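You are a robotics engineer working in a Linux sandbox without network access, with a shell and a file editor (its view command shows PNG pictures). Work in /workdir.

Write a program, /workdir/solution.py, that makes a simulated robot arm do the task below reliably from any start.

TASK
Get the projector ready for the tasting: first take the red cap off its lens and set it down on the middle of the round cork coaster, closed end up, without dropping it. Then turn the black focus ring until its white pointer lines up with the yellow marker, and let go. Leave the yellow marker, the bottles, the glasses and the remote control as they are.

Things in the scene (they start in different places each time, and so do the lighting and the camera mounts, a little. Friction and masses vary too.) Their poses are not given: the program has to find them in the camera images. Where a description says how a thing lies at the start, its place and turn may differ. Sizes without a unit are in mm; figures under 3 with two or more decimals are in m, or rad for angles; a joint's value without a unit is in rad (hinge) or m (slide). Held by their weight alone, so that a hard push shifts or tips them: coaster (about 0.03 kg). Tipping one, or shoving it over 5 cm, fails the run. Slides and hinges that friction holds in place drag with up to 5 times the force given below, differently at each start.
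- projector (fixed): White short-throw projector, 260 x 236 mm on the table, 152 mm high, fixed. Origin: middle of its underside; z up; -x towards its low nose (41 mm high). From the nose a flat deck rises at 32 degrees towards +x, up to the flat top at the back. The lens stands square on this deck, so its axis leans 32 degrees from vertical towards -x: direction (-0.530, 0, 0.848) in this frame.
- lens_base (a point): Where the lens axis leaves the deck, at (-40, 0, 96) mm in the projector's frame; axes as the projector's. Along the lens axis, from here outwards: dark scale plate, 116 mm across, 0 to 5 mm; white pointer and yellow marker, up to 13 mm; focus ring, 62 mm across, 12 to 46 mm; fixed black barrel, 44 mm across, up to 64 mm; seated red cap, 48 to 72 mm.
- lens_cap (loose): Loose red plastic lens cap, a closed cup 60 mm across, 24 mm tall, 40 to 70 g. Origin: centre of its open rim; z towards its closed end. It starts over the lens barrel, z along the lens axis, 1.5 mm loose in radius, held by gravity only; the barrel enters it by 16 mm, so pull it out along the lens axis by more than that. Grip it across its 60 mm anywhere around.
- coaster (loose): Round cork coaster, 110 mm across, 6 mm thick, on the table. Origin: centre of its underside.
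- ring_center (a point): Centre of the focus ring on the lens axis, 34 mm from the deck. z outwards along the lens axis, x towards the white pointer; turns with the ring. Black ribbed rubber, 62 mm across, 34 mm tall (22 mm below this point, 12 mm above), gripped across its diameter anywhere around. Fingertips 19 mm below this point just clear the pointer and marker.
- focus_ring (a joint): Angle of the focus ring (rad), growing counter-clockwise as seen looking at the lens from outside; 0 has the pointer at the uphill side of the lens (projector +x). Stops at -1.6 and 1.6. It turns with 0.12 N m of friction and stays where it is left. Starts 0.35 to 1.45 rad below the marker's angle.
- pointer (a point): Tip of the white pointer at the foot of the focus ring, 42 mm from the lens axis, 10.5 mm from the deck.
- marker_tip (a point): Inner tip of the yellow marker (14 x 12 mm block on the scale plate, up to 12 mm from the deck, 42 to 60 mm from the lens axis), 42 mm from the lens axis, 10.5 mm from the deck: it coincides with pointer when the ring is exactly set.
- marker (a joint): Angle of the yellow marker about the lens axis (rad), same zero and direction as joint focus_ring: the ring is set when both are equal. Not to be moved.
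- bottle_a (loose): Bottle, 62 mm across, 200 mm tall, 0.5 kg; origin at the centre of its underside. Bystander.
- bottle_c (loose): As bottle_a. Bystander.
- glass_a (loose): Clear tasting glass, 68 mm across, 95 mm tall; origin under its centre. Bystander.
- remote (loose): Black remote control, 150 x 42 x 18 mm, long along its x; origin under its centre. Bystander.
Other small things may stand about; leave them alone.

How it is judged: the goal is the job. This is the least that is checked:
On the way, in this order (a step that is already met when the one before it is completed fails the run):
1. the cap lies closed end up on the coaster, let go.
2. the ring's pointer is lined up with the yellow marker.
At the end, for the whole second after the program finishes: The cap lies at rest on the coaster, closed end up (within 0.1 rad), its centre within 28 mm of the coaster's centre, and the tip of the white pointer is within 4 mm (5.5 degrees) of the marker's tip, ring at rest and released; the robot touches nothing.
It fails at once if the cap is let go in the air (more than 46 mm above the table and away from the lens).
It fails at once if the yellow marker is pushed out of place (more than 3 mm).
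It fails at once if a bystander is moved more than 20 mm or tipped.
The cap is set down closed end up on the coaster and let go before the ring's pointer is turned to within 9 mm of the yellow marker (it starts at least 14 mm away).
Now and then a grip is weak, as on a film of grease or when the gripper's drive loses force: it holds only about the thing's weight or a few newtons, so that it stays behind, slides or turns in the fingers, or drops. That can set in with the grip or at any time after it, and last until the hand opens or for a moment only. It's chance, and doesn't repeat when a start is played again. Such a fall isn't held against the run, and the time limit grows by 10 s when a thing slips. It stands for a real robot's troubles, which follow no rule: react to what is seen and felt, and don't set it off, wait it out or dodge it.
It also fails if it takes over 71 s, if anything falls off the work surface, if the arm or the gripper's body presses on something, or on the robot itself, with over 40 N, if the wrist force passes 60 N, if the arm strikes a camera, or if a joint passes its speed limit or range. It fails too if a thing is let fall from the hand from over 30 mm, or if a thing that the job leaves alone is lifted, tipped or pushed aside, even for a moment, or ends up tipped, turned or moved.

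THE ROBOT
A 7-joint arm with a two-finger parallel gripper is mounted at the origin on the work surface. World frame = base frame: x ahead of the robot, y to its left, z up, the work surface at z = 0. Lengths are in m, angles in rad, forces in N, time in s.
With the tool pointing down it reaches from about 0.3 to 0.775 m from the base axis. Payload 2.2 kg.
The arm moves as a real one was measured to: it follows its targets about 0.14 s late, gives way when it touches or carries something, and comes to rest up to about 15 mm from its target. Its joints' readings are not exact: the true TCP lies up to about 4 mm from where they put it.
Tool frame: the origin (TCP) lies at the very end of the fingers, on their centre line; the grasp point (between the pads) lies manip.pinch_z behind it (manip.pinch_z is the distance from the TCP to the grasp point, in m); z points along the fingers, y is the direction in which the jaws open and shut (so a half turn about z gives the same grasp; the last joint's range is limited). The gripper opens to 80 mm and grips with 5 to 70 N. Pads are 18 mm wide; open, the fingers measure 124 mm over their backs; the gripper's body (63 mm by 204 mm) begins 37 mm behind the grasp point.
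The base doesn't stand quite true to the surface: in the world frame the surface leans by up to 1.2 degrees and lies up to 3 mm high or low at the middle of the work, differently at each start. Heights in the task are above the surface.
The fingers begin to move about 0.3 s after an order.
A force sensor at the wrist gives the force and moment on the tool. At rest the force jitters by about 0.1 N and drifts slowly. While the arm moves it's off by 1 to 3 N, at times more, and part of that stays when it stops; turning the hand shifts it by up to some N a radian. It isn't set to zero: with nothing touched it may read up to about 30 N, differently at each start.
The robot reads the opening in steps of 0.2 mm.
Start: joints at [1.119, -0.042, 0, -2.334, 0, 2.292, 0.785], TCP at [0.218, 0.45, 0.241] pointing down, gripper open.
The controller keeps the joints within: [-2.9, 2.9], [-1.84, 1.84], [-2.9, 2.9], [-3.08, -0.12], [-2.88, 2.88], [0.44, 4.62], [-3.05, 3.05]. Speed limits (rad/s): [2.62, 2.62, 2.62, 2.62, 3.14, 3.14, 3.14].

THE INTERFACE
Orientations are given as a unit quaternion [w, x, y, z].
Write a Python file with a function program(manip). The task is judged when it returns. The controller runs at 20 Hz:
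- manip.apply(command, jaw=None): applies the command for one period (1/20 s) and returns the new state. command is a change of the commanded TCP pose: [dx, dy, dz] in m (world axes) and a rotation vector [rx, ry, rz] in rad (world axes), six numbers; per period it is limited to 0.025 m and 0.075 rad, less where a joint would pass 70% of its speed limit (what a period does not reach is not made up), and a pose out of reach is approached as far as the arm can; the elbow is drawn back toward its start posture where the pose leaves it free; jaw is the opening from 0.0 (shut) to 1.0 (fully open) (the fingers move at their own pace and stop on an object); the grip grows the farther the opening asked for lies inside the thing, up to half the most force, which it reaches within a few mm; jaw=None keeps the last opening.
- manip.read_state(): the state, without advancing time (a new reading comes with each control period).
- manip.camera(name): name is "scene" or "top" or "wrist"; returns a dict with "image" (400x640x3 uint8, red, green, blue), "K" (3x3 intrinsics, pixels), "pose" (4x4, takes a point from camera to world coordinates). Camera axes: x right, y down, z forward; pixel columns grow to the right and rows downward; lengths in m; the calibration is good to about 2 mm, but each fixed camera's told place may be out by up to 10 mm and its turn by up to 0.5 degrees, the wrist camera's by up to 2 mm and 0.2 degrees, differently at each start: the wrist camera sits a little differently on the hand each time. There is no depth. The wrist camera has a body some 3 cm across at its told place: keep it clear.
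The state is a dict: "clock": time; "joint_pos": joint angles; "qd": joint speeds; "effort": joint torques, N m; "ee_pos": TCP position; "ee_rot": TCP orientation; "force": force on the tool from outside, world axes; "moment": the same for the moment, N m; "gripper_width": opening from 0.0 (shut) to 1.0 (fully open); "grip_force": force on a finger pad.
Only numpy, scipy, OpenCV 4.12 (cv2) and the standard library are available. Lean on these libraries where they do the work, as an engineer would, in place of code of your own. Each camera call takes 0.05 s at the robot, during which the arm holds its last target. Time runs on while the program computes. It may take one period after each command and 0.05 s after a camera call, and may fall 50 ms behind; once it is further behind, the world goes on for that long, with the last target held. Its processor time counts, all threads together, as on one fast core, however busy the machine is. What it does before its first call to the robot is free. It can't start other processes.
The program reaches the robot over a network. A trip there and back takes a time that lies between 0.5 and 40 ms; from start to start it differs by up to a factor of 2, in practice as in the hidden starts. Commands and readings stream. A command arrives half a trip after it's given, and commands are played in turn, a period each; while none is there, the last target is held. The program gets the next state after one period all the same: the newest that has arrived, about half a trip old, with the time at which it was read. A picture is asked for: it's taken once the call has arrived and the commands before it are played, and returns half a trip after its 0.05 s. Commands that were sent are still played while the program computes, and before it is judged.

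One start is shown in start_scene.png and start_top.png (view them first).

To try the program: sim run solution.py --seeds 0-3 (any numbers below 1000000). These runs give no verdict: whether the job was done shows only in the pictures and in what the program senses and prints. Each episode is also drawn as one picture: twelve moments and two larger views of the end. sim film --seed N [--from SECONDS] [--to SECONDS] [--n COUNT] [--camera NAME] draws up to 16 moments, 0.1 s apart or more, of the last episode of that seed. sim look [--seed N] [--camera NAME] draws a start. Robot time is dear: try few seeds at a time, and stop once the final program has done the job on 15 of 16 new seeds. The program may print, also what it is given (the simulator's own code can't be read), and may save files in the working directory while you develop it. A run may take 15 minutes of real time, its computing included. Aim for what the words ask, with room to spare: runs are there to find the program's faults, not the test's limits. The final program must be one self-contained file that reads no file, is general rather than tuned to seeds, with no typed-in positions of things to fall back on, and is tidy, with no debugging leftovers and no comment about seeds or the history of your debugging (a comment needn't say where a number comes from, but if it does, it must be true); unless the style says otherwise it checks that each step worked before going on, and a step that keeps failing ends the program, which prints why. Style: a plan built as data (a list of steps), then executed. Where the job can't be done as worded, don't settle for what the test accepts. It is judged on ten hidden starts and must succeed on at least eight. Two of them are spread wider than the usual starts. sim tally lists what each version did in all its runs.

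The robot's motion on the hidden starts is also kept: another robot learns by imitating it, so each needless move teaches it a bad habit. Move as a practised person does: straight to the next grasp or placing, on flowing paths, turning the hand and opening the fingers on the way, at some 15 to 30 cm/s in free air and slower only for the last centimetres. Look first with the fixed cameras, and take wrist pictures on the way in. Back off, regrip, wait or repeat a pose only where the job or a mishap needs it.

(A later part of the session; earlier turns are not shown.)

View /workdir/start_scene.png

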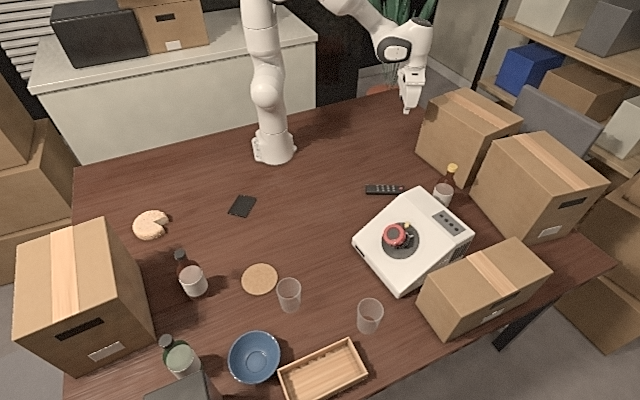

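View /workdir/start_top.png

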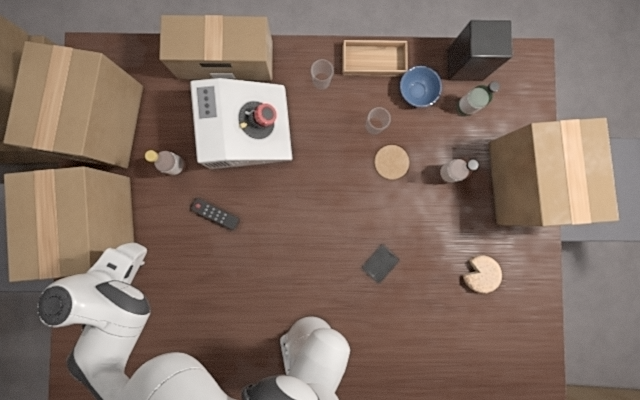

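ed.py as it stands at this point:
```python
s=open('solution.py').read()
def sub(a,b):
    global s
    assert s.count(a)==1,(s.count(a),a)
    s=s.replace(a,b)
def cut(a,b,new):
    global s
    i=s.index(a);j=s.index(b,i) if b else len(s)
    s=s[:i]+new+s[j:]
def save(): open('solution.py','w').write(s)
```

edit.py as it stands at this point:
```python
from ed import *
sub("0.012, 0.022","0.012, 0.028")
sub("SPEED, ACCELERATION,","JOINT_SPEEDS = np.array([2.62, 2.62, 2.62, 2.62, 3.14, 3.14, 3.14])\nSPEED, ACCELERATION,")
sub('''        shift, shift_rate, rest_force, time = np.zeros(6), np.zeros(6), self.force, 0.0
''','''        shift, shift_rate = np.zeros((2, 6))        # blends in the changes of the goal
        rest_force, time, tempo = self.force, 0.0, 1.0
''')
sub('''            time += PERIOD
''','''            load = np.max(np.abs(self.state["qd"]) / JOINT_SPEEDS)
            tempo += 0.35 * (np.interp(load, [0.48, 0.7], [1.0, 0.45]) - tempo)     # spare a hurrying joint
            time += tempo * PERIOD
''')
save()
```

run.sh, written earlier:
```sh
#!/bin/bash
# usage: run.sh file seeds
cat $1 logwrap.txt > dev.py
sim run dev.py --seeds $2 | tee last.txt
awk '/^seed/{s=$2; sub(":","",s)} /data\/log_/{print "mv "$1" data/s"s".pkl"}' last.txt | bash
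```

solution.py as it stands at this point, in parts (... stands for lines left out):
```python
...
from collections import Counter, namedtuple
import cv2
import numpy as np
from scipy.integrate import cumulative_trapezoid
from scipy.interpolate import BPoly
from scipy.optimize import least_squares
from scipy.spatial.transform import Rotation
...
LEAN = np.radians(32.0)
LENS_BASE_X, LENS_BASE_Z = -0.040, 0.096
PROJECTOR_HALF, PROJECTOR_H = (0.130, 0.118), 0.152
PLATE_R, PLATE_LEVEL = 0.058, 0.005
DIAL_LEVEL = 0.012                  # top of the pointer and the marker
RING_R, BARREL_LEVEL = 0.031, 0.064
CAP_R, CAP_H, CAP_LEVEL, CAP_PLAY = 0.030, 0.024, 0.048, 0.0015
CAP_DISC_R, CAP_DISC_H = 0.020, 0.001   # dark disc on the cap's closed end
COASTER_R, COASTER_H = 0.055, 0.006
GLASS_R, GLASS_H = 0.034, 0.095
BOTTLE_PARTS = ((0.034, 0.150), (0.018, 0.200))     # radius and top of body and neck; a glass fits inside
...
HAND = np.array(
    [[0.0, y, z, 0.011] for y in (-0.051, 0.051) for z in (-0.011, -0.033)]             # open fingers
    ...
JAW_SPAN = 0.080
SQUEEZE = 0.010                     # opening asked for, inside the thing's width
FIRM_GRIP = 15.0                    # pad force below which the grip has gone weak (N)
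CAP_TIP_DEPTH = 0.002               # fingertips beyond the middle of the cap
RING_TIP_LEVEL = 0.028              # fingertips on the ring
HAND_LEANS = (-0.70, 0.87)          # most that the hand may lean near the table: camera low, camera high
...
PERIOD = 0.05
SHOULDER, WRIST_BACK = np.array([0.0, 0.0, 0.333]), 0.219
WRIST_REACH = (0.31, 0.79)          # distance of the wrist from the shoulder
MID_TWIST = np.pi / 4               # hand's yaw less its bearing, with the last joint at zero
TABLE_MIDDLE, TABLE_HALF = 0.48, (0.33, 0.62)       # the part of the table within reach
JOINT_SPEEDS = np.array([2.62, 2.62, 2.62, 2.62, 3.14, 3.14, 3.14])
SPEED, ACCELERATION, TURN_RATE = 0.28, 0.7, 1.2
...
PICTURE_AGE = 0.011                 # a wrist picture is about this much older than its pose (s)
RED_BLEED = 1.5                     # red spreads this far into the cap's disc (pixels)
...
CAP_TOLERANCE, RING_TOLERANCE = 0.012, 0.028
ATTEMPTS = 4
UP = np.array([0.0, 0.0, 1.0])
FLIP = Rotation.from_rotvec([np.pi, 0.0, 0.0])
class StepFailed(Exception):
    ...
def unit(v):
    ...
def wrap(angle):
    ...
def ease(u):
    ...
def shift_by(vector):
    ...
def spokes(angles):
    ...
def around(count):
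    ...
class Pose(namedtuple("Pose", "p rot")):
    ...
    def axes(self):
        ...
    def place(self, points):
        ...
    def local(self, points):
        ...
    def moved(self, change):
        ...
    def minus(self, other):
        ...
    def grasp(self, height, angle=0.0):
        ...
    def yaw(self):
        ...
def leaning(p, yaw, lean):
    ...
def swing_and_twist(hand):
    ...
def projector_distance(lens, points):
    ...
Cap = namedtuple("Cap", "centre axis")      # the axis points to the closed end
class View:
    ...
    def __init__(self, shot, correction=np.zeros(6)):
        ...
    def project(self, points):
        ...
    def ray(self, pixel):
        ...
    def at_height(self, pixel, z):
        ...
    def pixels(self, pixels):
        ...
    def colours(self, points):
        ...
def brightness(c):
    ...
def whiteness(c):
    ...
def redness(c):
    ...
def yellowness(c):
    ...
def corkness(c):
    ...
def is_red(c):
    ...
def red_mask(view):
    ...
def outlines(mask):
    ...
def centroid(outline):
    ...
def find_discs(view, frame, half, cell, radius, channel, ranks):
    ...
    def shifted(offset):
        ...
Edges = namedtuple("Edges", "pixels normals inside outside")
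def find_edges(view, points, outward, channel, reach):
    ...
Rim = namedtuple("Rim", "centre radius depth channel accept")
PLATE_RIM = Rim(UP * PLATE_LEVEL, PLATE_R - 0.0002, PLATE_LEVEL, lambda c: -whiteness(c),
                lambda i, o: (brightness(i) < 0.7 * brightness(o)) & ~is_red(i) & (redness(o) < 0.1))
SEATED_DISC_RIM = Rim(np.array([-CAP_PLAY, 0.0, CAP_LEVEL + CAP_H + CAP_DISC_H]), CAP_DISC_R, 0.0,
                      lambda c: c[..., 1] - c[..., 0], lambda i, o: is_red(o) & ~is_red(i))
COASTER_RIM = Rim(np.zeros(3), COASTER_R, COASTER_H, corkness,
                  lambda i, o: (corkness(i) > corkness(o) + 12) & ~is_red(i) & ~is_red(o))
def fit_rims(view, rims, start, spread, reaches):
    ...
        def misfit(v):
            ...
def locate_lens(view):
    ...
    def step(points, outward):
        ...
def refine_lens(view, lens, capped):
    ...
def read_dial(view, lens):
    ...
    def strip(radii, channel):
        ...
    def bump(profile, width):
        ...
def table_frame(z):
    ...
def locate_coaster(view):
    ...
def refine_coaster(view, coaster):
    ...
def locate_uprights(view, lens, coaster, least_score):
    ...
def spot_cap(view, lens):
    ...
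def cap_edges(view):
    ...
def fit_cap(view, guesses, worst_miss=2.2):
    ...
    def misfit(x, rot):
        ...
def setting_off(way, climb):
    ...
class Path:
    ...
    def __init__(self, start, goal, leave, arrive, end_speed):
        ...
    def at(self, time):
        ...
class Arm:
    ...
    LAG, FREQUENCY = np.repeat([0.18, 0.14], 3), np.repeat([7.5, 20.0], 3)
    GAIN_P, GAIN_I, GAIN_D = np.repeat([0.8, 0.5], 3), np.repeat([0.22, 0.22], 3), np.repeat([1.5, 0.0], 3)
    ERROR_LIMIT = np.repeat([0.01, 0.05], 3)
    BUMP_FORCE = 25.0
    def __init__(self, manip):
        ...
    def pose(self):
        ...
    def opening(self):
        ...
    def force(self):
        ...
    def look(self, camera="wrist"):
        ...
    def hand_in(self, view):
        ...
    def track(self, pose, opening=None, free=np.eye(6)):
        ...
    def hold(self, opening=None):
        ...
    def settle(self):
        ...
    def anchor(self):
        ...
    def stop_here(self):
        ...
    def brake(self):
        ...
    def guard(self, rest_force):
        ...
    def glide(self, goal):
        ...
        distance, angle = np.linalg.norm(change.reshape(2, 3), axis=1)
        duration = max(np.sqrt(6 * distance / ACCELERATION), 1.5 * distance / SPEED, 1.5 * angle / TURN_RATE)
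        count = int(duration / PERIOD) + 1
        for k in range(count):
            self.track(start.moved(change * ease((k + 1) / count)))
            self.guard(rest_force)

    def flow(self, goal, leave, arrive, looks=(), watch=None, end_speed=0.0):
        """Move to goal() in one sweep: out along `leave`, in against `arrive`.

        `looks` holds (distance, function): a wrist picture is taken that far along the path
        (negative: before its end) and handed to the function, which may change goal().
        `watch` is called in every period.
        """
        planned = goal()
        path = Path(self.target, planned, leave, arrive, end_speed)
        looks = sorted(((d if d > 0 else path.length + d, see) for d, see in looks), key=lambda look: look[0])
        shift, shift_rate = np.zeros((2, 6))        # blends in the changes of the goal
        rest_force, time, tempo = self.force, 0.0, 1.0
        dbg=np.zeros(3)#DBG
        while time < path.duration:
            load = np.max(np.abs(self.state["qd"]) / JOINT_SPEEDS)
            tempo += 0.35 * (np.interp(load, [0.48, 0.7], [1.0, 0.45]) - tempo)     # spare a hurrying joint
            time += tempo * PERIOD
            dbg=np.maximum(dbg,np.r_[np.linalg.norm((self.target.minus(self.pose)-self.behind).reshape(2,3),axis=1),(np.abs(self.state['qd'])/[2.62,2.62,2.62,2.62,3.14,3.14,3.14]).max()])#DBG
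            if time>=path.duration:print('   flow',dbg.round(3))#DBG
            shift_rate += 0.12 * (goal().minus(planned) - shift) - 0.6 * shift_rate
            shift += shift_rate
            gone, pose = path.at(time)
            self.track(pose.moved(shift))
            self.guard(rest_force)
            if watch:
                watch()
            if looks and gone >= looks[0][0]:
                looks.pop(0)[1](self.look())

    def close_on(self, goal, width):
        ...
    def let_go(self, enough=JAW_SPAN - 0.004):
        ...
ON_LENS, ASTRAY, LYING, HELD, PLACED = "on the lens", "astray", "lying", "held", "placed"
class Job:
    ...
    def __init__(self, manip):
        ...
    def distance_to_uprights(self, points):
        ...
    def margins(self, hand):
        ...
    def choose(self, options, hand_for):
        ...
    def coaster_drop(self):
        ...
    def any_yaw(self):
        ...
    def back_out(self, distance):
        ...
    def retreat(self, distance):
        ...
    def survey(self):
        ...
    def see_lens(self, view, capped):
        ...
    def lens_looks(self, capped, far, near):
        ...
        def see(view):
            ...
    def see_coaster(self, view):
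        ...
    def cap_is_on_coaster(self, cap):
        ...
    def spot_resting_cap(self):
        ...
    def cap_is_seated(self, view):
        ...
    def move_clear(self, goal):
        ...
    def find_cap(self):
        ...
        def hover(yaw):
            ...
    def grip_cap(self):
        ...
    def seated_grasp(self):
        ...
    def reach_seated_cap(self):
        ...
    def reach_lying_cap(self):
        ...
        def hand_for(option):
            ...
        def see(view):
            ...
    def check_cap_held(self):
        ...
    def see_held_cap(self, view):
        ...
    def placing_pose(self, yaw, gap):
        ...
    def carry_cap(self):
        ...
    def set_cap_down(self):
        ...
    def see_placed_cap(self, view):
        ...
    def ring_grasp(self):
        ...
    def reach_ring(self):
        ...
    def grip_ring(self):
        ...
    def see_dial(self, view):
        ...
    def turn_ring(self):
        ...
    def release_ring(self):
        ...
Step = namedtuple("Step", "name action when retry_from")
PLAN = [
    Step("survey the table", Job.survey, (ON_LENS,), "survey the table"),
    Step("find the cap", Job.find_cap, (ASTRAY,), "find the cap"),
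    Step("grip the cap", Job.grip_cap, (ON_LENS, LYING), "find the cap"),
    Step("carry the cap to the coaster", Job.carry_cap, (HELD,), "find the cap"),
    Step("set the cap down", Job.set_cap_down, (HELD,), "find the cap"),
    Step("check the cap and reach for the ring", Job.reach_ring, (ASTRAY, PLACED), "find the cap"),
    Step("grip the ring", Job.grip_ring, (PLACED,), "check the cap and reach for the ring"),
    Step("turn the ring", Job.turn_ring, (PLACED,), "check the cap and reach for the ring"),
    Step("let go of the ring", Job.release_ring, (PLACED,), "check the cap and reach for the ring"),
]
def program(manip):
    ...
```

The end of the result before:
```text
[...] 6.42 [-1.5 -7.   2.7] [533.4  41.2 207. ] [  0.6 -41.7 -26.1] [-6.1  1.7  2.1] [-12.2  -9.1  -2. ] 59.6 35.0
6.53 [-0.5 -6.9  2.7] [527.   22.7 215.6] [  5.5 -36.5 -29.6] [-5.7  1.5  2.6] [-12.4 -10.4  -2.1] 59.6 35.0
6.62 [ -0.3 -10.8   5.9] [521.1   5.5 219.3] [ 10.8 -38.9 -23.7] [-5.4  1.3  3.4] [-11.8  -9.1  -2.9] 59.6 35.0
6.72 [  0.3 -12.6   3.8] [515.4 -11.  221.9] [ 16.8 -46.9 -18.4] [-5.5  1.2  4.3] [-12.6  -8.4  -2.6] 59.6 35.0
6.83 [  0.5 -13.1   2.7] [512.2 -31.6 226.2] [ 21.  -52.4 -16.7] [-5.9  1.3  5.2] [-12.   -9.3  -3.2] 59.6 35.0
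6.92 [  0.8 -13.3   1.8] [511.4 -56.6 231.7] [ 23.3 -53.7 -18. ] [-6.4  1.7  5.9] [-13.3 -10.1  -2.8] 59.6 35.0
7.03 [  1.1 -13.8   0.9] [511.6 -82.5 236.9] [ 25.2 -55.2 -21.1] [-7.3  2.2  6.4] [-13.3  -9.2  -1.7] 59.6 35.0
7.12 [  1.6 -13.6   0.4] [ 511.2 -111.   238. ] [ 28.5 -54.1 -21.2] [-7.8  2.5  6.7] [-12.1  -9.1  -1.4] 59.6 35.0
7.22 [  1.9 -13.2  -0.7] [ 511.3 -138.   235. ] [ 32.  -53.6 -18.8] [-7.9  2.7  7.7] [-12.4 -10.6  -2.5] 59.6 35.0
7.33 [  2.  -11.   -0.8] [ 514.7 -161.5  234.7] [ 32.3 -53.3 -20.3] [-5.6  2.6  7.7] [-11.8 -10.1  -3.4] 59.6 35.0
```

```bash
cd /workdir; cat > edit.py <<'E'
from ed import *
sub("rest_force, time, tempo = self.force, 0.0, 1.0","rest_force, time, gone, tempo = self.force, 0.0, 0.0, 1.0")
sub('''            load = np.max(np.abs(self.state["qd"]) / JOINT_SPEEDS)
            tempo += 0.35 * (np.interp(load, [0.48, 0.7], [1.0, 0.45]) - tempo)     # spare a hurrying joint
''','''            tempo += 0.35 * (self.safe_tempo(unit(arrive), path.length - gone) - tempo)
''')
sub("    def flow(self",'''    def safe_tempo(self, entry, remaining):
        """Share of the planned speed: less when a joint is hurrying, or the hand enters off its line."""
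        load = np.max(np.abs(self.state["qd"]) / JOINT_SPEEDS)
        off_line = np.linalg.norm(np.cross((self.target.minus(self.pose) - self.behind)[:3], entry))
        return min(np.interp(load, [0.48, 0.7], [1.0, 0.45]),
                   np.interp(off_line, [0.01, 0.02], [1.0, 0.2]) if remaining < 0.05 else 1.0)

    def flow(self''')
save()
E
python3 edit.py; ./run.sh solution.py 144,139 | grep -v -e contrast -e 'share 0'; cp solution.py dbg_solution.py; grep -v '#DBG$' dbg_solution.py > solution.py; awk 'length>120{print FILENAME": "FNR": "length}' solution.py; cat solution.py
```

```text
seed 144: ran (14.73 s, 0.07 s of it while the program computed)
  peaks (forces smoothed over 0.04 s; joint_speed as a share of its limit): {'wrist_N': 13.29, 'joint_speed': 0.66}
  printed:
    survey [ 0.528 -0.054  0.096] 0.64 240 [ 0.384 -0.224  0.006] 0.232
    -- survey the table 0.0
    lens (array([ 0.5422, -0.0496,  0.0955]), 0.648, 32.3)
    lens (array([ 0.5419, -0.0513,  0.0965]), 0.648, 32.5)
       flow [0.016 0.047 0.633]
    closed [-0.3  0.9  0.9] 59.4 35.0
    -- grip the cap 4.46
    room 0.071 20 0.57
    cap (array([ 0.4188, -0.172 ,  0.1687]), array([-0.17, -0.18,  0.97])) 31 0.89
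    held [-0.0018 -0.0006 -0.0024] [ 0.04  0.01 -1.  ]
    coaster [ 0.39687663 -0.22139053  0.00223265]
       flow [0.03  0.12  0.528]
    -- carry the cap to the coaster 6.78
    touch [ 0.0007 -0.0003  0.0126]
    -- set the cap down 7.53
    coaster [ 0.3947765  -0.22378865  0.00087144]
    cap (array([ 0.398 , -0.2252,  0.0132]), array([0.03, 0.  , 1.  ])) 25 0.67
    lens (array([ 0.5414, -0.0549,  0.0941]), 0.648, 32.5)
    lens (array([ 0.543 , -0.0537,  0.0968]), 0.648, 32.5)
       flow [0.014 0.023 0.554]
    -- check the cap and reach for the ring 9.77
    closed [ 0.8 -0.7  1.7] 61.2 35.0
    -- grip the ring 10.37
    dial [-0.529  0.084]
    dial [-0.269  0.083]
    dial [0.064 0.103]
    dial [0.097 0.103]
    -- turn the ring 11.96
    dial [0.1   0.103]
    -- let go of the ring 13.37
    Done: the cap is on the coaster, the pointer 0.1 degrees from the marker.
    data/log_9531696342.pkl
seed 139: ran (17.22 s, 0.07 s of it while the program computed)
  peaks (forces smoothed over 0.04 s; joint_speed as a share of its limit): {'wrist_N': 8.03, 'joint_speed': 0.69}
  printed:
    survey [0.446 0.202 0.096] 0.91 230 [ 0.592 -0.316  0.006] 0.127
    -- survey the table 0.0
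    lens (array([0.4366, 0.2083, 0.0974]), 0.942, 31.9)
    lens (array([0.437 , 0.2072, 0.0982]), 0.936, 31.8)
       flow [0.017 0.04  0.635]
    closed [-1.   2.   0.3] 59.4 35.0
    -- grip the cap 3.38
    room 0.008 20 0.61
    cap (array([ 0.5808, -0.3024,  0.1938]), array([ 0.02, -0.01,  1.  ])) 33 1.02
    held [-0.0014 -0.0006 -0.0017] [-0.02  0.01 -1.  ]
    coaster [ 0.58590496 -0.31206816  0.00599739]
       flow [0.019 0.068 0.695]
    -- carry the cap to the coaster 7.29
    touch [ 0.0005 -0.002   0.0089]
    -- set the cap down 8.29
    coaster [ 0.58521569 -0.31267421  0.00298806]
    cap (array([ 0.5861, -0.3161,  0.0142]), array([ 0.02, -0.  ,  1.  ])) 48 0.47
    lens (array([0.4387, 0.2053, 0.0994]), 0.936, 31.8)
    lens (array([0.4382, 0.2061, 0.1   ]), 0.936, 31.9)
       flow [0.016 0.029 0.466]
    -- check the cap and reach for the ring 12.15
    closed [ 0.6 -0.5  1.2] 61.2 35.0
    -- grip the ring 12.75
    dial [-0.704  0.054]
    dial [-0.445  0.045]
    dial [0.024 0.061]
    dial [0.056 0.062]
    -- turn the ring 14.47
    dial [0.061 0.064]
    -- let go of the ring 15.87
    Done: the cap is on the coaster, the pointer 0.1 degrees from the marker.
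    data/log_9534396106.pkl
seed 139 drawn, picture: /workdir/pics/film_38_139.png
seed 144 drawn, picture: /workdir/pics/film_38_144.png
2 run
solution.py: 452: 121
solution.py: 1059: 123
"""Take the cap off the projector's lens, put it on the coaster, then set the focus ring.

The fixed cameras give a first estimate of the scene, and wrist pictures taken on the way in
refine it. The job is the list PLAN at the end of the file; program() executes it.
"""
from collections import Counter, namedtuple

import cv2
import numpy as np
from scipy.integrate import cumulative_trapezoid
from scipy.interpolate import BPoly
from scipy.optimize import least_squares
from scipy.spatial.transform import Rotation

cv2.setNumThreads(1)

# Sizes of the things (m, rad). A "level" is a distance from the deck along the lens axis.
LEAN = np.radians(32.0)
LENS_BASE_X, LENS_BASE_Z = -0.040, 0.096
PROJECTOR_HALF, PROJECTOR_H = (0.130, 0.118), 0.152
PLATE_R, PLATE_LEVEL = 0.058, 0.005
DIAL_LEVEL = 0.012                  # top of the pointer and the marker
RING_R, BARREL_LEVEL = 0.031, 0.064
CAP_R, CAP_H, CAP_LEVEL, CAP_PLAY = 0.030, 0.024, 0.048, 0.0015
CAP_DISC_R, CAP_DISC_H = 0.020, 0.001   # dark disc on the cap's closed end
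COASTER_R, COASTER_H = 0.055, 0.006
GLASS_R, GLASS_H = 0.034, 0.095
BOTTLE_PARTS = ((0.034, 0.150), (0.018, 0.200))     # radius and top of body and neck; a glass fits inside

# The hand, as spheres (x, y, z, radius) in the tool frame.
HAND = np.array(
    [[0.0, y, z, 0.011] for y in (-0.051, 0.051) for z in (-0.011, -0.033)]             # open fingers
    + [[0.0, y, z, 0.032] for y in np.linspace(-0.07, 0.07, 5) for z in (-0.078, -0.105)]   # body
    + [[x, y, -0.056, 0.010] for x in (-0.02, 0.02) for y in (-0.092, 0.0, 0.092)]      # its lower edge
    + [[0.074, 0.020, -0.091, 0.022]]                                                   # camera
    + [[0.0, 0.0, z, 0.055] for z in (-0.16, -0.22, -0.28)])                            # wrist
JAW_SPAN = 0.080
SQUEEZE = 0.010                     # opening asked for, inside the thing's width
FIRM_GRIP = 15.0                    # pad force below which the grip has gone weak (N)
CAP_TIP_DEPTH = 0.002               # fingertips beyond the middle of the cap
RING_TIP_LEVEL = 0.028              # fingertips on the ring
HAND_LEANS = (-0.70, 0.87)          # most that the hand may lean near the table: camera low, camera high

# The arm.
PERIOD = 0.05
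SHOULDER, WRIST_BACK = np.array([0.0, 0.0, 0.333]), 0.219
WRIST_REACH = (0.31, 0.79)          # distance of the wrist from the shoulder
MID_TWIST = np.pi / 4               # hand's yaw less its bearing, with the last joint at zero
TABLE_MIDDLE, TABLE_HALF = 0.48, (0.33, 0.62)       # the part of the table within reach
JOINT_SPEEDS = np.array([2.62, 2.62, 2.62, 2.62, 3.14, 3.14, 3.14])
SPEED, ACCELERATION, TURN_RATE = 0.28, 0.7, 1.2

# The cameras.
PICTURE_AGE = 0.011                 # a wrist picture is about this much older than its pose (s)
RED_BLEED = 1.5                     # red spreads this far into the cap's disc (pixels)

# What counts as done.
CAP_TOLERANCE, RING_TOLERANCE = 0.012, 0.028
ATTEMPTS = 4

UP = np.array([0.0, 0.0, 1.0])
FLIP = Rotation.from_rotvec([np.pi, 0.0, 0.0])


class StepFailed(Exception):
    """A step did not do what it should."""


# ---------------------------------------------------------------------------- geometry

def unit(v):
    return v / np.maximum(np.linalg.norm(v, axis=-1, keepdims=True), 1e-12)


def wrap(angle):
    return (angle + np.pi) % (2 * np.pi) - np.pi


def ease(u):
    u = np.clip(u, 0.0, 1.0)
    return u * u * (3 - 2 * u)


def shift_by(vector):
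    return np.r_[vector, 0.0, 0.0, 0.0]


def spokes(angles):
    """Unit vectors in the xy plane."""
    return np.stack([np.cos(angles), np.sin(angles), np.zeros_like(angles)], -1)


def around(count):
    return spokes(np.arange(count) * 2 * np.pi / count)


class Pose(namedtuple("Pose", "p rot")):
    """Position and orientation. Differences are six numbers, like the robot's commands."""

    @property
    def axes(self):
        return self.rot.as_matrix().T

    def place(self, points):
        return self.p + np.asarray(points) @ self.axes

    def local(self, points):
        return (points - self.p) @ self.axes.T

    def moved(self, change):
        return Pose(self.p + change[:3], Rotation.from_rotvec(change[3:]) * self.rot)

    def minus(self, other):
        return np.r_[self.p - other.p, (self.rot * other.rot.inv()).as_rotvec()]

    def grasp(self, height, angle=0.0):
        """Tool pose that points down this frame's z, with the tool's x at `angle` about it."""
        return Pose(self.place(UP * height), self.rot * Rotation.from_rotvec(UP * angle) * FLIP)

    @property
    def yaw(self):
        return np.arctan2(self.axes[0, 1], self.axes[0, 0])


def leaning(p, yaw, lean):
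    """Frame whose x points uphill, towards `yaw`, and whose z leans away from it."""
    return Pose(np.asarray(p, float), Rotation.from_euler("ZY", [yaw, -lean]))


def swing_and_twist(hand):
    """The hand's tilt (x, y of a rotation vector) and its yaw, counted within the last joint's range."""
    back = -hand.axes[2]
    swing = unit(np.cross(UP, back)) * np.arccos(np.clip(back[2], -1, 1))
    yaw = Pose(hand.p, Rotation.from_rotvec(-swing) * hand.rot).yaw
    middle = np.arctan2(hand.p[1], hand.p[0]) + MID_TWIST
    return np.r_[swing[:2], middle + wrap(yaw - middle)]


def projector_distance(lens, points):
    """Distance of the points from the projector and its bare lens (less than true off the corners)."""
    body = leaning(lens.p, lens.yaw, 0.0).local(points) + [LENS_BASE_X, 0.0, LENS_BASE_Z]
    on_lens = lens.local(points)
    case = np.maximum.reduce([(np.abs(body[..., :2]) - PROJECTOR_HALF).max(-1),
                              body[..., 2] - PROJECTOR_H, on_lens[..., 2]])
    barrel = np.maximum(np.linalg.norm(on_lens[..., :2], axis=-1) - RING_R,
                        np.abs(on_lens[..., 2]) - BARREL_LEVEL)
    return np.minimum(case, barrel)


Cap = namedtuple("Cap", "centre axis")      # the axis points to the closed end


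# ---------------------------------------------------------------------------- vision

class View:
    """One calibrated picture. `correction` is a change of the camera's told pose."""

    def __init__(self, shot, correction=np.zeros(6)):
        self.rgb = shot["image"].astype(np.float32)
        self.pose = Pose(shot["pose"][:3, 3], Rotation.from_matrix(shot["pose"][:3, :3])).moved(correction)
        self.eye = self.pose.p
        self.to_pixels = self.pose.axes.T @ shot["K"].T

    def project(self, points):
        q = (points - self.eye) @ self.to_pixels
        return q[..., :2] / np.maximum(q[..., 2:], 1e-6)

    def ray(self, pixel):
        return unit(np.r_[pixel, 1.0] @ np.linalg.inv(self.to_pixels))

    def at_height(self, pixel, z):
        ray = self.ray(pixel)
        return self.eye + ray * (z - self.eye[2]) / ray[2]

    def pixels(self, pixels):
        return cv2.remap(self.rgb, pixels.astype(np.float32), None, cv2.INTER_LINEAR,
                         borderMode=cv2.BORDER_REPLICATE)

    def colours(self, points):
        return self.pixels(self.project(points))


def brightness(c):
    return c @ np.float32([1 / 3, 1 / 3, 1 / 3])


def whiteness(c):
    return c[..., 2]


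def redness(c):
    return (c[..., 0] - c[..., 1] - np.abs(c[..., 1] - c[..., 2])) / (c[..., 0] + 20)


def yellowness(c):
    return (c[..., 1] - c[..., 2] - np.abs(c[..., 0] - c[..., 1])) / (c[..., 1] + 20)


def corkness(c):
    return c @ np.float32([1.0, 0.5, -1.2])


def is_red(c):
    return redness(c) > np.minimum(0.22, 40 / (c[..., 0] + 20))      # the second bound admits glare


def red_mask(view):
    return is_red(cv2.GaussianBlur(view.rgb, (3, 3), 0.7)).astype(np.uint8)


def outlines(mask):
    """Convex outlines of the patches in a mask, largest first."""
    contours, _ = cv2.findContours(mask, cv2.RETR_EXTERNAL, cv2.CHAIN_APPROX_SIMPLE)
    hulls = [cv2.convexHull(c) for c in contours if len(c) > 5]
    return sorted((h for h in hulls if cv2.contourArea(h) > 50), key=cv2.contourArea, reverse=True)


def centroid(outline):
    m = cv2.moments(outline)
    return np.array([m["m10"], m["m01"]]) / m["m00"]


def find_discs(view, frame, half, cell, radius, channel, ranks):
    """Search a patch of the frame's xy plane for discs that stand out in `channel`.

    A disc's score is the mean of the given ranks among 24 steps across its rim. Returns the
    centres and scores of the local maxima, best first.
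    """
    pad = int(radius / cell) + 3
    nx, ny = (np.asarray(half) / cell).astype(int)
    grid = np.mgrid[-nx - pad:nx + pad + 1, -ny - pad:ny + pad + 1, 0:1][..., 0]
    points = frame.place(np.moveaxis(grid, 0, -1) * cell)
    plane = cv2.GaussianBlur(channel(view.colours(points)), (0, 0), 0.6)

    def shifted(offset):
        i, j = np.rint(offset[:2]).astype(int) + pad
        return plane[i:i + 2 * nx + 1, j:j + 2 * ny + 1]

    steps = [shifted((radius / cell - 1.4) * s) - shifted((radius / cell + 1.4) * s) for s in around(24)]
    score = np.sort(np.stack(steps, -1), -1)[..., ranks].mean(-1)
    i, j = np.nonzero(score == cv2.dilate(score, np.ones((pad, pad), np.uint8)))
    order = np.argsort(-score[i, j])
    return points[i[order] + pad, j[order] + pad], score[i, j][order]


Edges = namedtuple("Edges", "pixels normals inside outside")


def find_edges(view, points, outward, channel, reach):
    """Steepest outward fall of `channel` within `reach` pixels of each expected rim point."""
    pixels = view.project(points)
    normals = unit(view.project(points + 1e-3 * outward) - pixels)
    offsets = np.arange(-reach - 1.5, reach + 1.6, 0.5)
    profile = channel(view.pixels(pixels[:, None] + offsets[:, None] * normals[:, None]))
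    profile = cv2.GaussianBlur(profile, (5, 1), 1.0)
    fall = profile[:, :-4] - profile[:, 4:]
    pixels = pixels + offsets[2 + fall.argmax(1), None] * normals
    inside, outside = view.pixels(np.stack([pixels - 3 * normals, pixels + 3 * normals]))
    return Edges(pixels, normals, inside, outside)


Rim = namedtuple("Rim", "centre radius depth channel accept")

PLATE_RIM = Rim(UP * PLATE_LEVEL, PLATE_R - 0.0002, PLATE_LEVEL, lambda c: -whiteness(c),
                lambda i, o: (brightness(i) < 0.7 * brightness(o)) & ~is_red(i) & (redness(o) < 0.1))
SEATED_DISC_RIM = Rim(np.array([-CAP_PLAY, 0.0, CAP_LEVEL + CAP_H + CAP_DISC_H]), CAP_DISC_R, 0.0,
                      lambda c: c[..., 1] - c[..., 0], lambda i, o: is_red(o) & ~is_red(i))
COASTER_RIM = Rim(np.zeros(3), COASTER_R, COASTER_H, corkness,
                  lambda i, o: (corkness(i) > corkness(o) + 12) & ~is_red(i) & ~is_red(o))


def fit_rims(view, rims, start, spread, reaches):
    """Fit a frame (x, y, z, yaw, lean) so that its circular rims match the picture's edges.

    `spread` says how far each value may stray from `start`; `reaches` are the search widths of
    the passes. Returns the frame and the least share of a rim that was matched.
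    """
    outward = around(48)
    x, spread = np.array(start, float), np.array(spread)
    for reach in reaches:
        frame = leaning(x[:3], *x[3:])
        model, pixels, normals, owner = [], [], [], []
        for index, rim in enumerate(rims):
            local = rim.centre + rim.radius * outward
            wall_shows = ((view.eye - frame.place(local)) * (outward @ frame.axes)).sum(1) > 0
            local = local - np.outer(wall_shows, UP * rim.depth)
            edges = find_edges(view, frame.place(local), outward @ frame.axes, rim.channel, reach)
            good = rim.accept(edges.inside, edges.outside)
            model.extend(local[good])
            pixels.extend(edges.pixels[good])
            normals.extend(edges.normals[good])
            owner.extend([index] * good.sum())
        if len(owner) < 8:
            return frame, 0.0
        model, pixels, normals = np.array(model), np.array(pixels), np.array(normals)
< truncated lines 371-800 >
...0.14 if self.distance_to_uprights(self.coaster) < 0.16 else 0.07

    def any_yaw(self):
        return self.arm.target.yaw + np.arange(24) * np.pi / 12

    def back_out(self, distance):
        return -distance * self.arm.target.axes[2]

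    def retreat(self, distance):
        self.arm.glide(self.arm.target.moved(shift_by(self.back_out(distance))))

    # Looking

    def survey(self):
        """Look with both fixed cameras, as glare can hide a thing from either."""
        top, scene = self.arm.look("top"), self.arm.look("scene")
        self.lens, score = max(locate_lens(top), locate_lens(scene), key=lambda found: found[1])
        self.coaster = locate_coaster(top)
        if self.coaster is None:
            self.coaster = locate_coaster(scene)
        if score < 60 or self.coaster is None:
            raise StepFailed("the capped lens and the coaster were not both found")
        self.uprights = locate_uprights(top, self.lens, self.coaster, 0.07)
        more = locate_uprights(scene, self.lens, self.coaster, 0.2)
        self.uprights = np.vstack([self.uprights, more[self.distance_to_uprights(more) > 0.09]])

    def see_lens(self, view, capped):
        lens = refine_lens(view, self.lens, capped)
        if lens is not None:
            self.lens = lens
            self.dial = read_dial(view, lens) or self.dial
        return lens is not None

    def lens_looks(self, capped, far, near):
        """Two wrist pictures on the way in, of which at least one must show the lens."""
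        seen = []

        def see(view):
            seen.append(self.see_lens(view, capped))
            if seen == [False, False]:
                raise StepFailed("the wrist camera did not find the lens")

        return [(-far, see), (-near, see)]

    def see_coaster(self, view):
        found = refine_coaster(view, self.coaster)
        if found is not None:
            self.uprights = self.uprights + (found - self.coaster)[:2]
            self.coaster = found

    def cap_is_on_coaster(self, cap):
        offset = cap.centre - self.coaster - UP * CAP_H / 2
        return cap.axis[2] > np.cos(0.4) and np.linalg.norm(offset) < CAP_TOLERANCE

    def spot_resting_cap(self):
        """Rough place of the cap, once two pictures agree on it."""
        for camera in ("wrist", "top", "scene"):
            last = None
            for _ in range(12):
                spot = spot_cap(self.arm.look(camera), self.lens)
                if spot is None:
                    break
                if last is not None and np.linalg.norm(spot - last) < 0.003:
                    return spot
                last = spot
                self.arm.settle()
        return None

    def cap_is_seated(self, view):
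        lens = refine_lens(view, self.lens, capped=True)
        if lens is None or lens.axes[2] @ self.lens.axes[2] < np.cos(0.06):
            return False
        self.lens = Pose(lens.p, self.lens.rot)
        return True

    def move_clear(self, goal):
        """Go to a pose high above the table, rising first if the hand is low."""
        rise = UP * (0.12 - self.arm.target.p[2])
        leave = rise if rise[2] > 0.005 else setting_off(goal.p - self.arm.target.p, 0.6)
        self.arm.flow(lambda: goal, leave, UP * 0.002)

    def find_cap(self):
        """After a mishap: see where the cap is and how it lies."""
        arm = self.arm
        arm.let_go()
        if self.cap is not None and np.linalg.norm(arm.target.p - self.cap.centre) < 0.03:
            self.retreat(0.05)
        if self.cap_is_seated(arm.look()):
            self.cap_is = ON_LENS
            return
        spot = self.spot_resting_cap()
        if spot is None:
            self.move_clear(self.home)
            spot = self.spot_resting_cap()
        if spot is None:
            raise StepFailed("no camera sees the cap")

        def hover(yaw):
            return leaning(spot + UP * 0.11, yaw, 0.0).grasp(0.0)

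        if np.linalg.norm(self.lens.local(spot) - UP * BARREL_LEVEL) < 0.045:
            self.move_clear(self.lens.grasp(BARREL_LEVEL + 0.07))
        else:
            self.move_clear(hover(self.choose(self.any_yaw(), hover)))
        view = arm.look()
        if self.cap_is_seated(view):
            self.cap_is = ON_LENS
            return
        axes = np.vstack([UP, -UP, around(6), unit(around(3) + UP)])
        cap = fit_cap(view, [Cap(spot, axis) for axis in axes])
        if cap is None:
            raise StepFailed("the wrist camera did not make out how the cap lies")
        if np.linalg.norm(cap.centre - self.coaster) < COASTER_R + CAP_R:
            self.see_coaster(view)
        self.cap, self.cap_is = cap, PLACED if self.cap_is_on_coaster(cap) else LYING

    # The cap

    def grip_cap(self):
        lying, self.cap_is = self.cap_is == LYING, ASTRAY
        goal = self.reach_lying_cap() if lying else self.reach_seated_cap()
        self.arm.close_on(goal, 2 * CAP_R)
        hand = self.arm.pose
        self.held = Cap(hand.local(self.cap.centre), hand.axes @ self.cap.axis)
        self.cap_is = HELD

    def seated_grasp(self):
        return self.lens.grasp(CAP_LEVEL + CAP_H / 2 - CAP_TIP_DEPTH)

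    def reach_seated_cap(self):
        arm, entry = self.arm, 0.03 * self.lens.axes[2]
        way = self.seated_grasp().p - arm.target.p
        if np.linalg.norm(way) > 0.2:
            arm.flow(self.seated_grasp, setting_off(way, 0.6), entry, self.lens_looks(True, 0.12, 0.055))
        elif np.linalg.norm(way) > 0.04:
            arm.flow(self.seated_grasp, setting_off(way + entry, 0.0), entry)
        else:
            arm.let_go()
            arm.glide(self.seated_grasp())
        self.cap = Cap(self.lens.place(UP * (CAP_LEVEL + CAP_H / 2)), self.lens.axes[2])
        return self.seated_grasp()

    def reach_lying_cap(self):
        """Grip across the diameter, leaning as far towards the closed end as the table allows."""
        axis = self.cap.axis
        lean, uphill = np.arccos(axis[2]), np.arctan2(-axis[1], -axis[0])
        if lean < 0.25:
            options = [(yaw, 0.0) for yaw in self.any_yaw()]
        elif lean > np.pi - 0.25:
            options = [(yaw, HAND_LEANS[1]) for yaw in self.any_yaw()]
        else:
            options = [(uphill, min(lean, HAND_LEANS[1])), (uphill + np.pi, max(-lean, HAND_LEANS[0]))]

        def hand_for(option):
            frame = leaning(self.cap.centre, *option)
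            return frame.grasp(-CAP_TIP_DEPTH * abs(frame.axes[2] @ axis))

        def see(view):
            cap = fit_cap(view, [self.cap])
            if cap is None or np.linalg.norm(cap.centre - self.cap.centre) > 0.015:
                raise StepFailed("the cap is not where it was seen")
            self.cap = cap

        option = self.choose(options, hand_for)
        arrive = -0.05 * hand_for(option).axes[2]
        leave = setting_off(hand_for(option).p + arrive - self.arm.target.p, 0.3)
        self.arm.flow(lambda: hand_for(option), leave, arrive, [(-0.045, see)])
        return hand_for(option)

    def check_cap_held(self):
        if self.arm.opening < 2 * CAP_R - 0.8 * SQUEEZE:
            self.cap_is = ASTRAY
            raise StepFailed("the cap slipped out of the fingers")
        lift = np.linalg.norm(self.arm.pose.p - self.seated_grasp().p)
        if self.arm.state["grip_force"] < FIRM_GRIP and lift < 0.007:
            self.arm.stop_here()
            self.cap_is = ON_LENS
            raise StepFailed("the grip went weak with the cap still on the lens")

    def see_held_cap(self, view):
        """Measure how the cap sits in the fingers, for it may have slid or turned."""
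        hand = self.arm.hand_in(view)
        cap = fit_cap(view, [Cap(hand.place(self.held.centre), self.held.axis @ hand.axes)], worst_miss=1.5)
        if cap is None:
            return
        held = Cap(hand.local(cap.centre), hand.axes @ cap.axis)
        slid = np.linalg.norm(held.centre - self.held.centre)
        if slid < 0.035 and (slid > 0.006 or held.axis @ self.held.axis < np.cos(0.25)):
            self.held = held

    def placing_pose(self, yaw, gap):
        """Hand pose that holds the cap `gap` above the middle of the coaster, closed end up.

        A cap that is too far over for the hand to right it in one go is stood on its side.
        """
        lean = np.arctan2(self.held.axis[0], -self.held.axis[2])
        if abs(lean - np.clip(lean, *HAND_LEANS)) > 0.4:
            lean -= np.sign(lean) * np.pi / 2
        hand = leaning(self.coaster, yaw, np.clip(lean, *HAND_LEANS)).grasp(0.0)
        upright = min(abs((self.held.axis @ hand.axes)[2]), 1.0)
        height = CAP_H / 2 * upright + CAP_R * np.sqrt(1 - upright ** 2) + gap
        return hand.moved(shift_by(UP * height - self.held.centre @ hand.axes))

    def carry_cap(self):
        yaw = self.choose(self.any_yaw(), lambda yaw: self.placing_pose(yaw, 0.0))
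        off_table = self.arm.target.p[2] < GLASS_H
        leave = UP * (0.11 - self.arm.target.p[2]) if off_table else self.back_out(0.032)
        self.arm.flow(lambda: self.placing_pose(yaw, 0.007), leave, UP * self.coaster_drop(),
                      [(-0.13, self.see_held_cap), (-0.075, self.see_coaster)], self.check_cap_held, 0.03)

    def set_cap_down(self):
        """Lower the cap until the coaster is felt, and let go."""
        arm = self.arm
        forces, floor = [arm.force[2]], arm.target.p[2] - 0.025
        while arm.force[2] - np.median(forces) < 3.0:
            if arm.target.p[2] < floor:
                raise StepFailed("the cap did not touch the coaster")
            forces.append(arm.force[2])
            arm.track(arm.target.moved(shift_by(-UP * 0.025 * PERIOD)))
            self.check_cap_held()
        arm.stop_here()
        self.cap = Cap(arm.pose.place(self.held.centre), self.held.axis @ arm.pose.axes)
        self.cap_is = ASTRAY
        arm.let_go(2 * CAP_R + 0.004)
        if self.cap.axis[2] < 0.7:
            raise StepFailed("the cap stands on its side and needs another grip")

    def see_placed_cap(self, view):
        self.see_coaster(view)
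        cap = fit_cap(view, [self.cap])
        if cap is None or not self.cap_is_on_coaster(cap):
            raise StepFailed("the cap is not closed end up on the middle of the coaster")
        self.cap_is = PLACED

    # The ring

    def ring_grasp(self):
        """Grip from which the hand swings evenly about the uphill side, with the pointer in view."""
        angle = 0.0
        if self.dial is not None:
            pointer, marker = self.dial
            angle = np.clip((pointer - marker) / 2, pointer - 0.5, pointer + 0.5)
        return self.lens.grasp(RING_TIP_LEVEL, angle)

    def reach_ring(self):
        looks = self.lens_looks(False, 0.11, 0.055)
        if self.cap_is != PLACED:
            looks.append((0.075, self.see_placed_cap))
        if np.linalg.norm(self.lens.local(self.arm.target.p)[:2]) > 0.02:
            leave = self.back_out(max(self.coaster_drop() + 0.01 - self.arm.target.p[2], 0.005))
            self.arm.flow(self.ring_grasp, leave, 0.045 * self.lens.axes[2], looks)
        else:
            self.arm.let_go()
            self.arm.glide(self.ring_grasp())

    def grip_ring(self):
        self.arm.close_on(self.ring_grasp(), 2 * RING_R)

    def see_dial(self, view):
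        """Angle by which the pointer is short of the marker."""
        dial = read_dial(view, self.lens)
        if dial is None:
            raise StepFailed("the pointer and the marker were not both seen")
        self.dial = dial
        return dial[1] - dial[0]

    def turn_ring(self):
        """Turn about the lens axis, watching that the pointer keeps up with the hand."""
        arm, axis = self.arm, np.r_[0.0, 0.0, 0.0, self.lens.axes[2]]
        first, start = arm.look(), arm.target
        planned = goal = self.see_dial(first)
        angle = rate = 0.0
        checkpoints, settling = [c for c in (0.4, planned - 0.15) if 0.2 < c <= planned - 0.15], 0
        for _ in range(120):
            left = goal - angle
            wanted = np.sign(left) * min(TURN_RATE, np.sqrt(4.0 * abs(left)), abs(left) / PERIOD)
            rate += np.clip(wanted - rate, -4.0 * PERIOD, 4.0 * PERIOD)
            angle += rate * PERIOD
            arm.track(start.moved(axis * angle), free=np.outer(axis, axis))
            settling = settling + 1 if abs(goal - angle) < 1e-3 else 0
            if settling > 4 or (checkpoints and angle > checkpoints[0]):
                view = arm.look()
                short = self.see_dial(view)
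                if settling and abs(short) < RING_TOLERANCE:
                    return
                goal = (view.pose.rot * first.pose.rot.inv()).as_rotvec() @ axis[3:] + short
                if abs(goal - planned) > 0.22:
                    break
                checkpoints, settling = [c for c in checkpoints if c > angle + 0.2], 0
        raise StepFailed("the ring did not follow the hand")

    def release_ring(self):
        self.arm.let_go(2 * RING_R + 0.004)
        self.retreat(0.07)
        self.arm.settle()
        if abs(self.see_dial(self.arm.look())) > 2 * RING_TOLERANCE:
            raise StepFailed("the pointer is off the marker")


# A step runs only while the cap's state is among `when`. If it fails, the plan goes back to `retry_from`.
Step = namedtuple("Step", "name action when retry_from")

PLAN = [
    Step("survey the table", Job.survey, (ON_LENS,), "survey the table"),
    Step("find the cap", Job.find_cap, (ASTRAY,), "find the cap"),
    Step("grip the cap", Job.grip_cap, (ON_LENS, LYING), "find the cap"),
    Step("carry the cap to the coaster", Job.carry_cap, (HELD,), "find the cap"),
    Step("set the cap down", Job.set_cap_down, (HELD,), "find the cap"),
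    Step("check the cap and reach for the ring", Job.reach_ring, (ASTRAY, PLACED), "find the cap"),
    Step("grip the ring", Job.grip_ring, (PLACED,), "check the cap and reach for the ring"),
    Step("turn the ring", Job.turn_ring, (PLACED,), "check the cap and reach for the ring"),
    Step("let go of the ring", Job.release_ring, (PLACED,), "check the cap and reach for the ring"),
]


def program(manip):
    job, failures, index = Job(manip), Counter(), 0
    names = [step.name for step in PLAN]
    while index < len(PLAN):
        step = PLAN[index]
        index += 1
        if job.cap_is not in step.when:
            continue
        try:
            step.action(job)
        except StepFailed as why:
            job.arm.brake()
            failures[step.name] += 1
            if failures[step.name] == ATTEMPTS:
                print(f"Stopped: '{step.name}' failed {ATTEMPTS} times: {why}.")
                return
            print(f"'{step.name}' failed at {job.arm.state['clock']:.1f} s: {why}.")
            index = names.index(step.retry_from)
    pointer, marker = job.dial
    print(f"Done: the cap is on the coaster, the pointer {np.degrees(abs(marker - pointer)):.1f} degrees from the marker.")
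```

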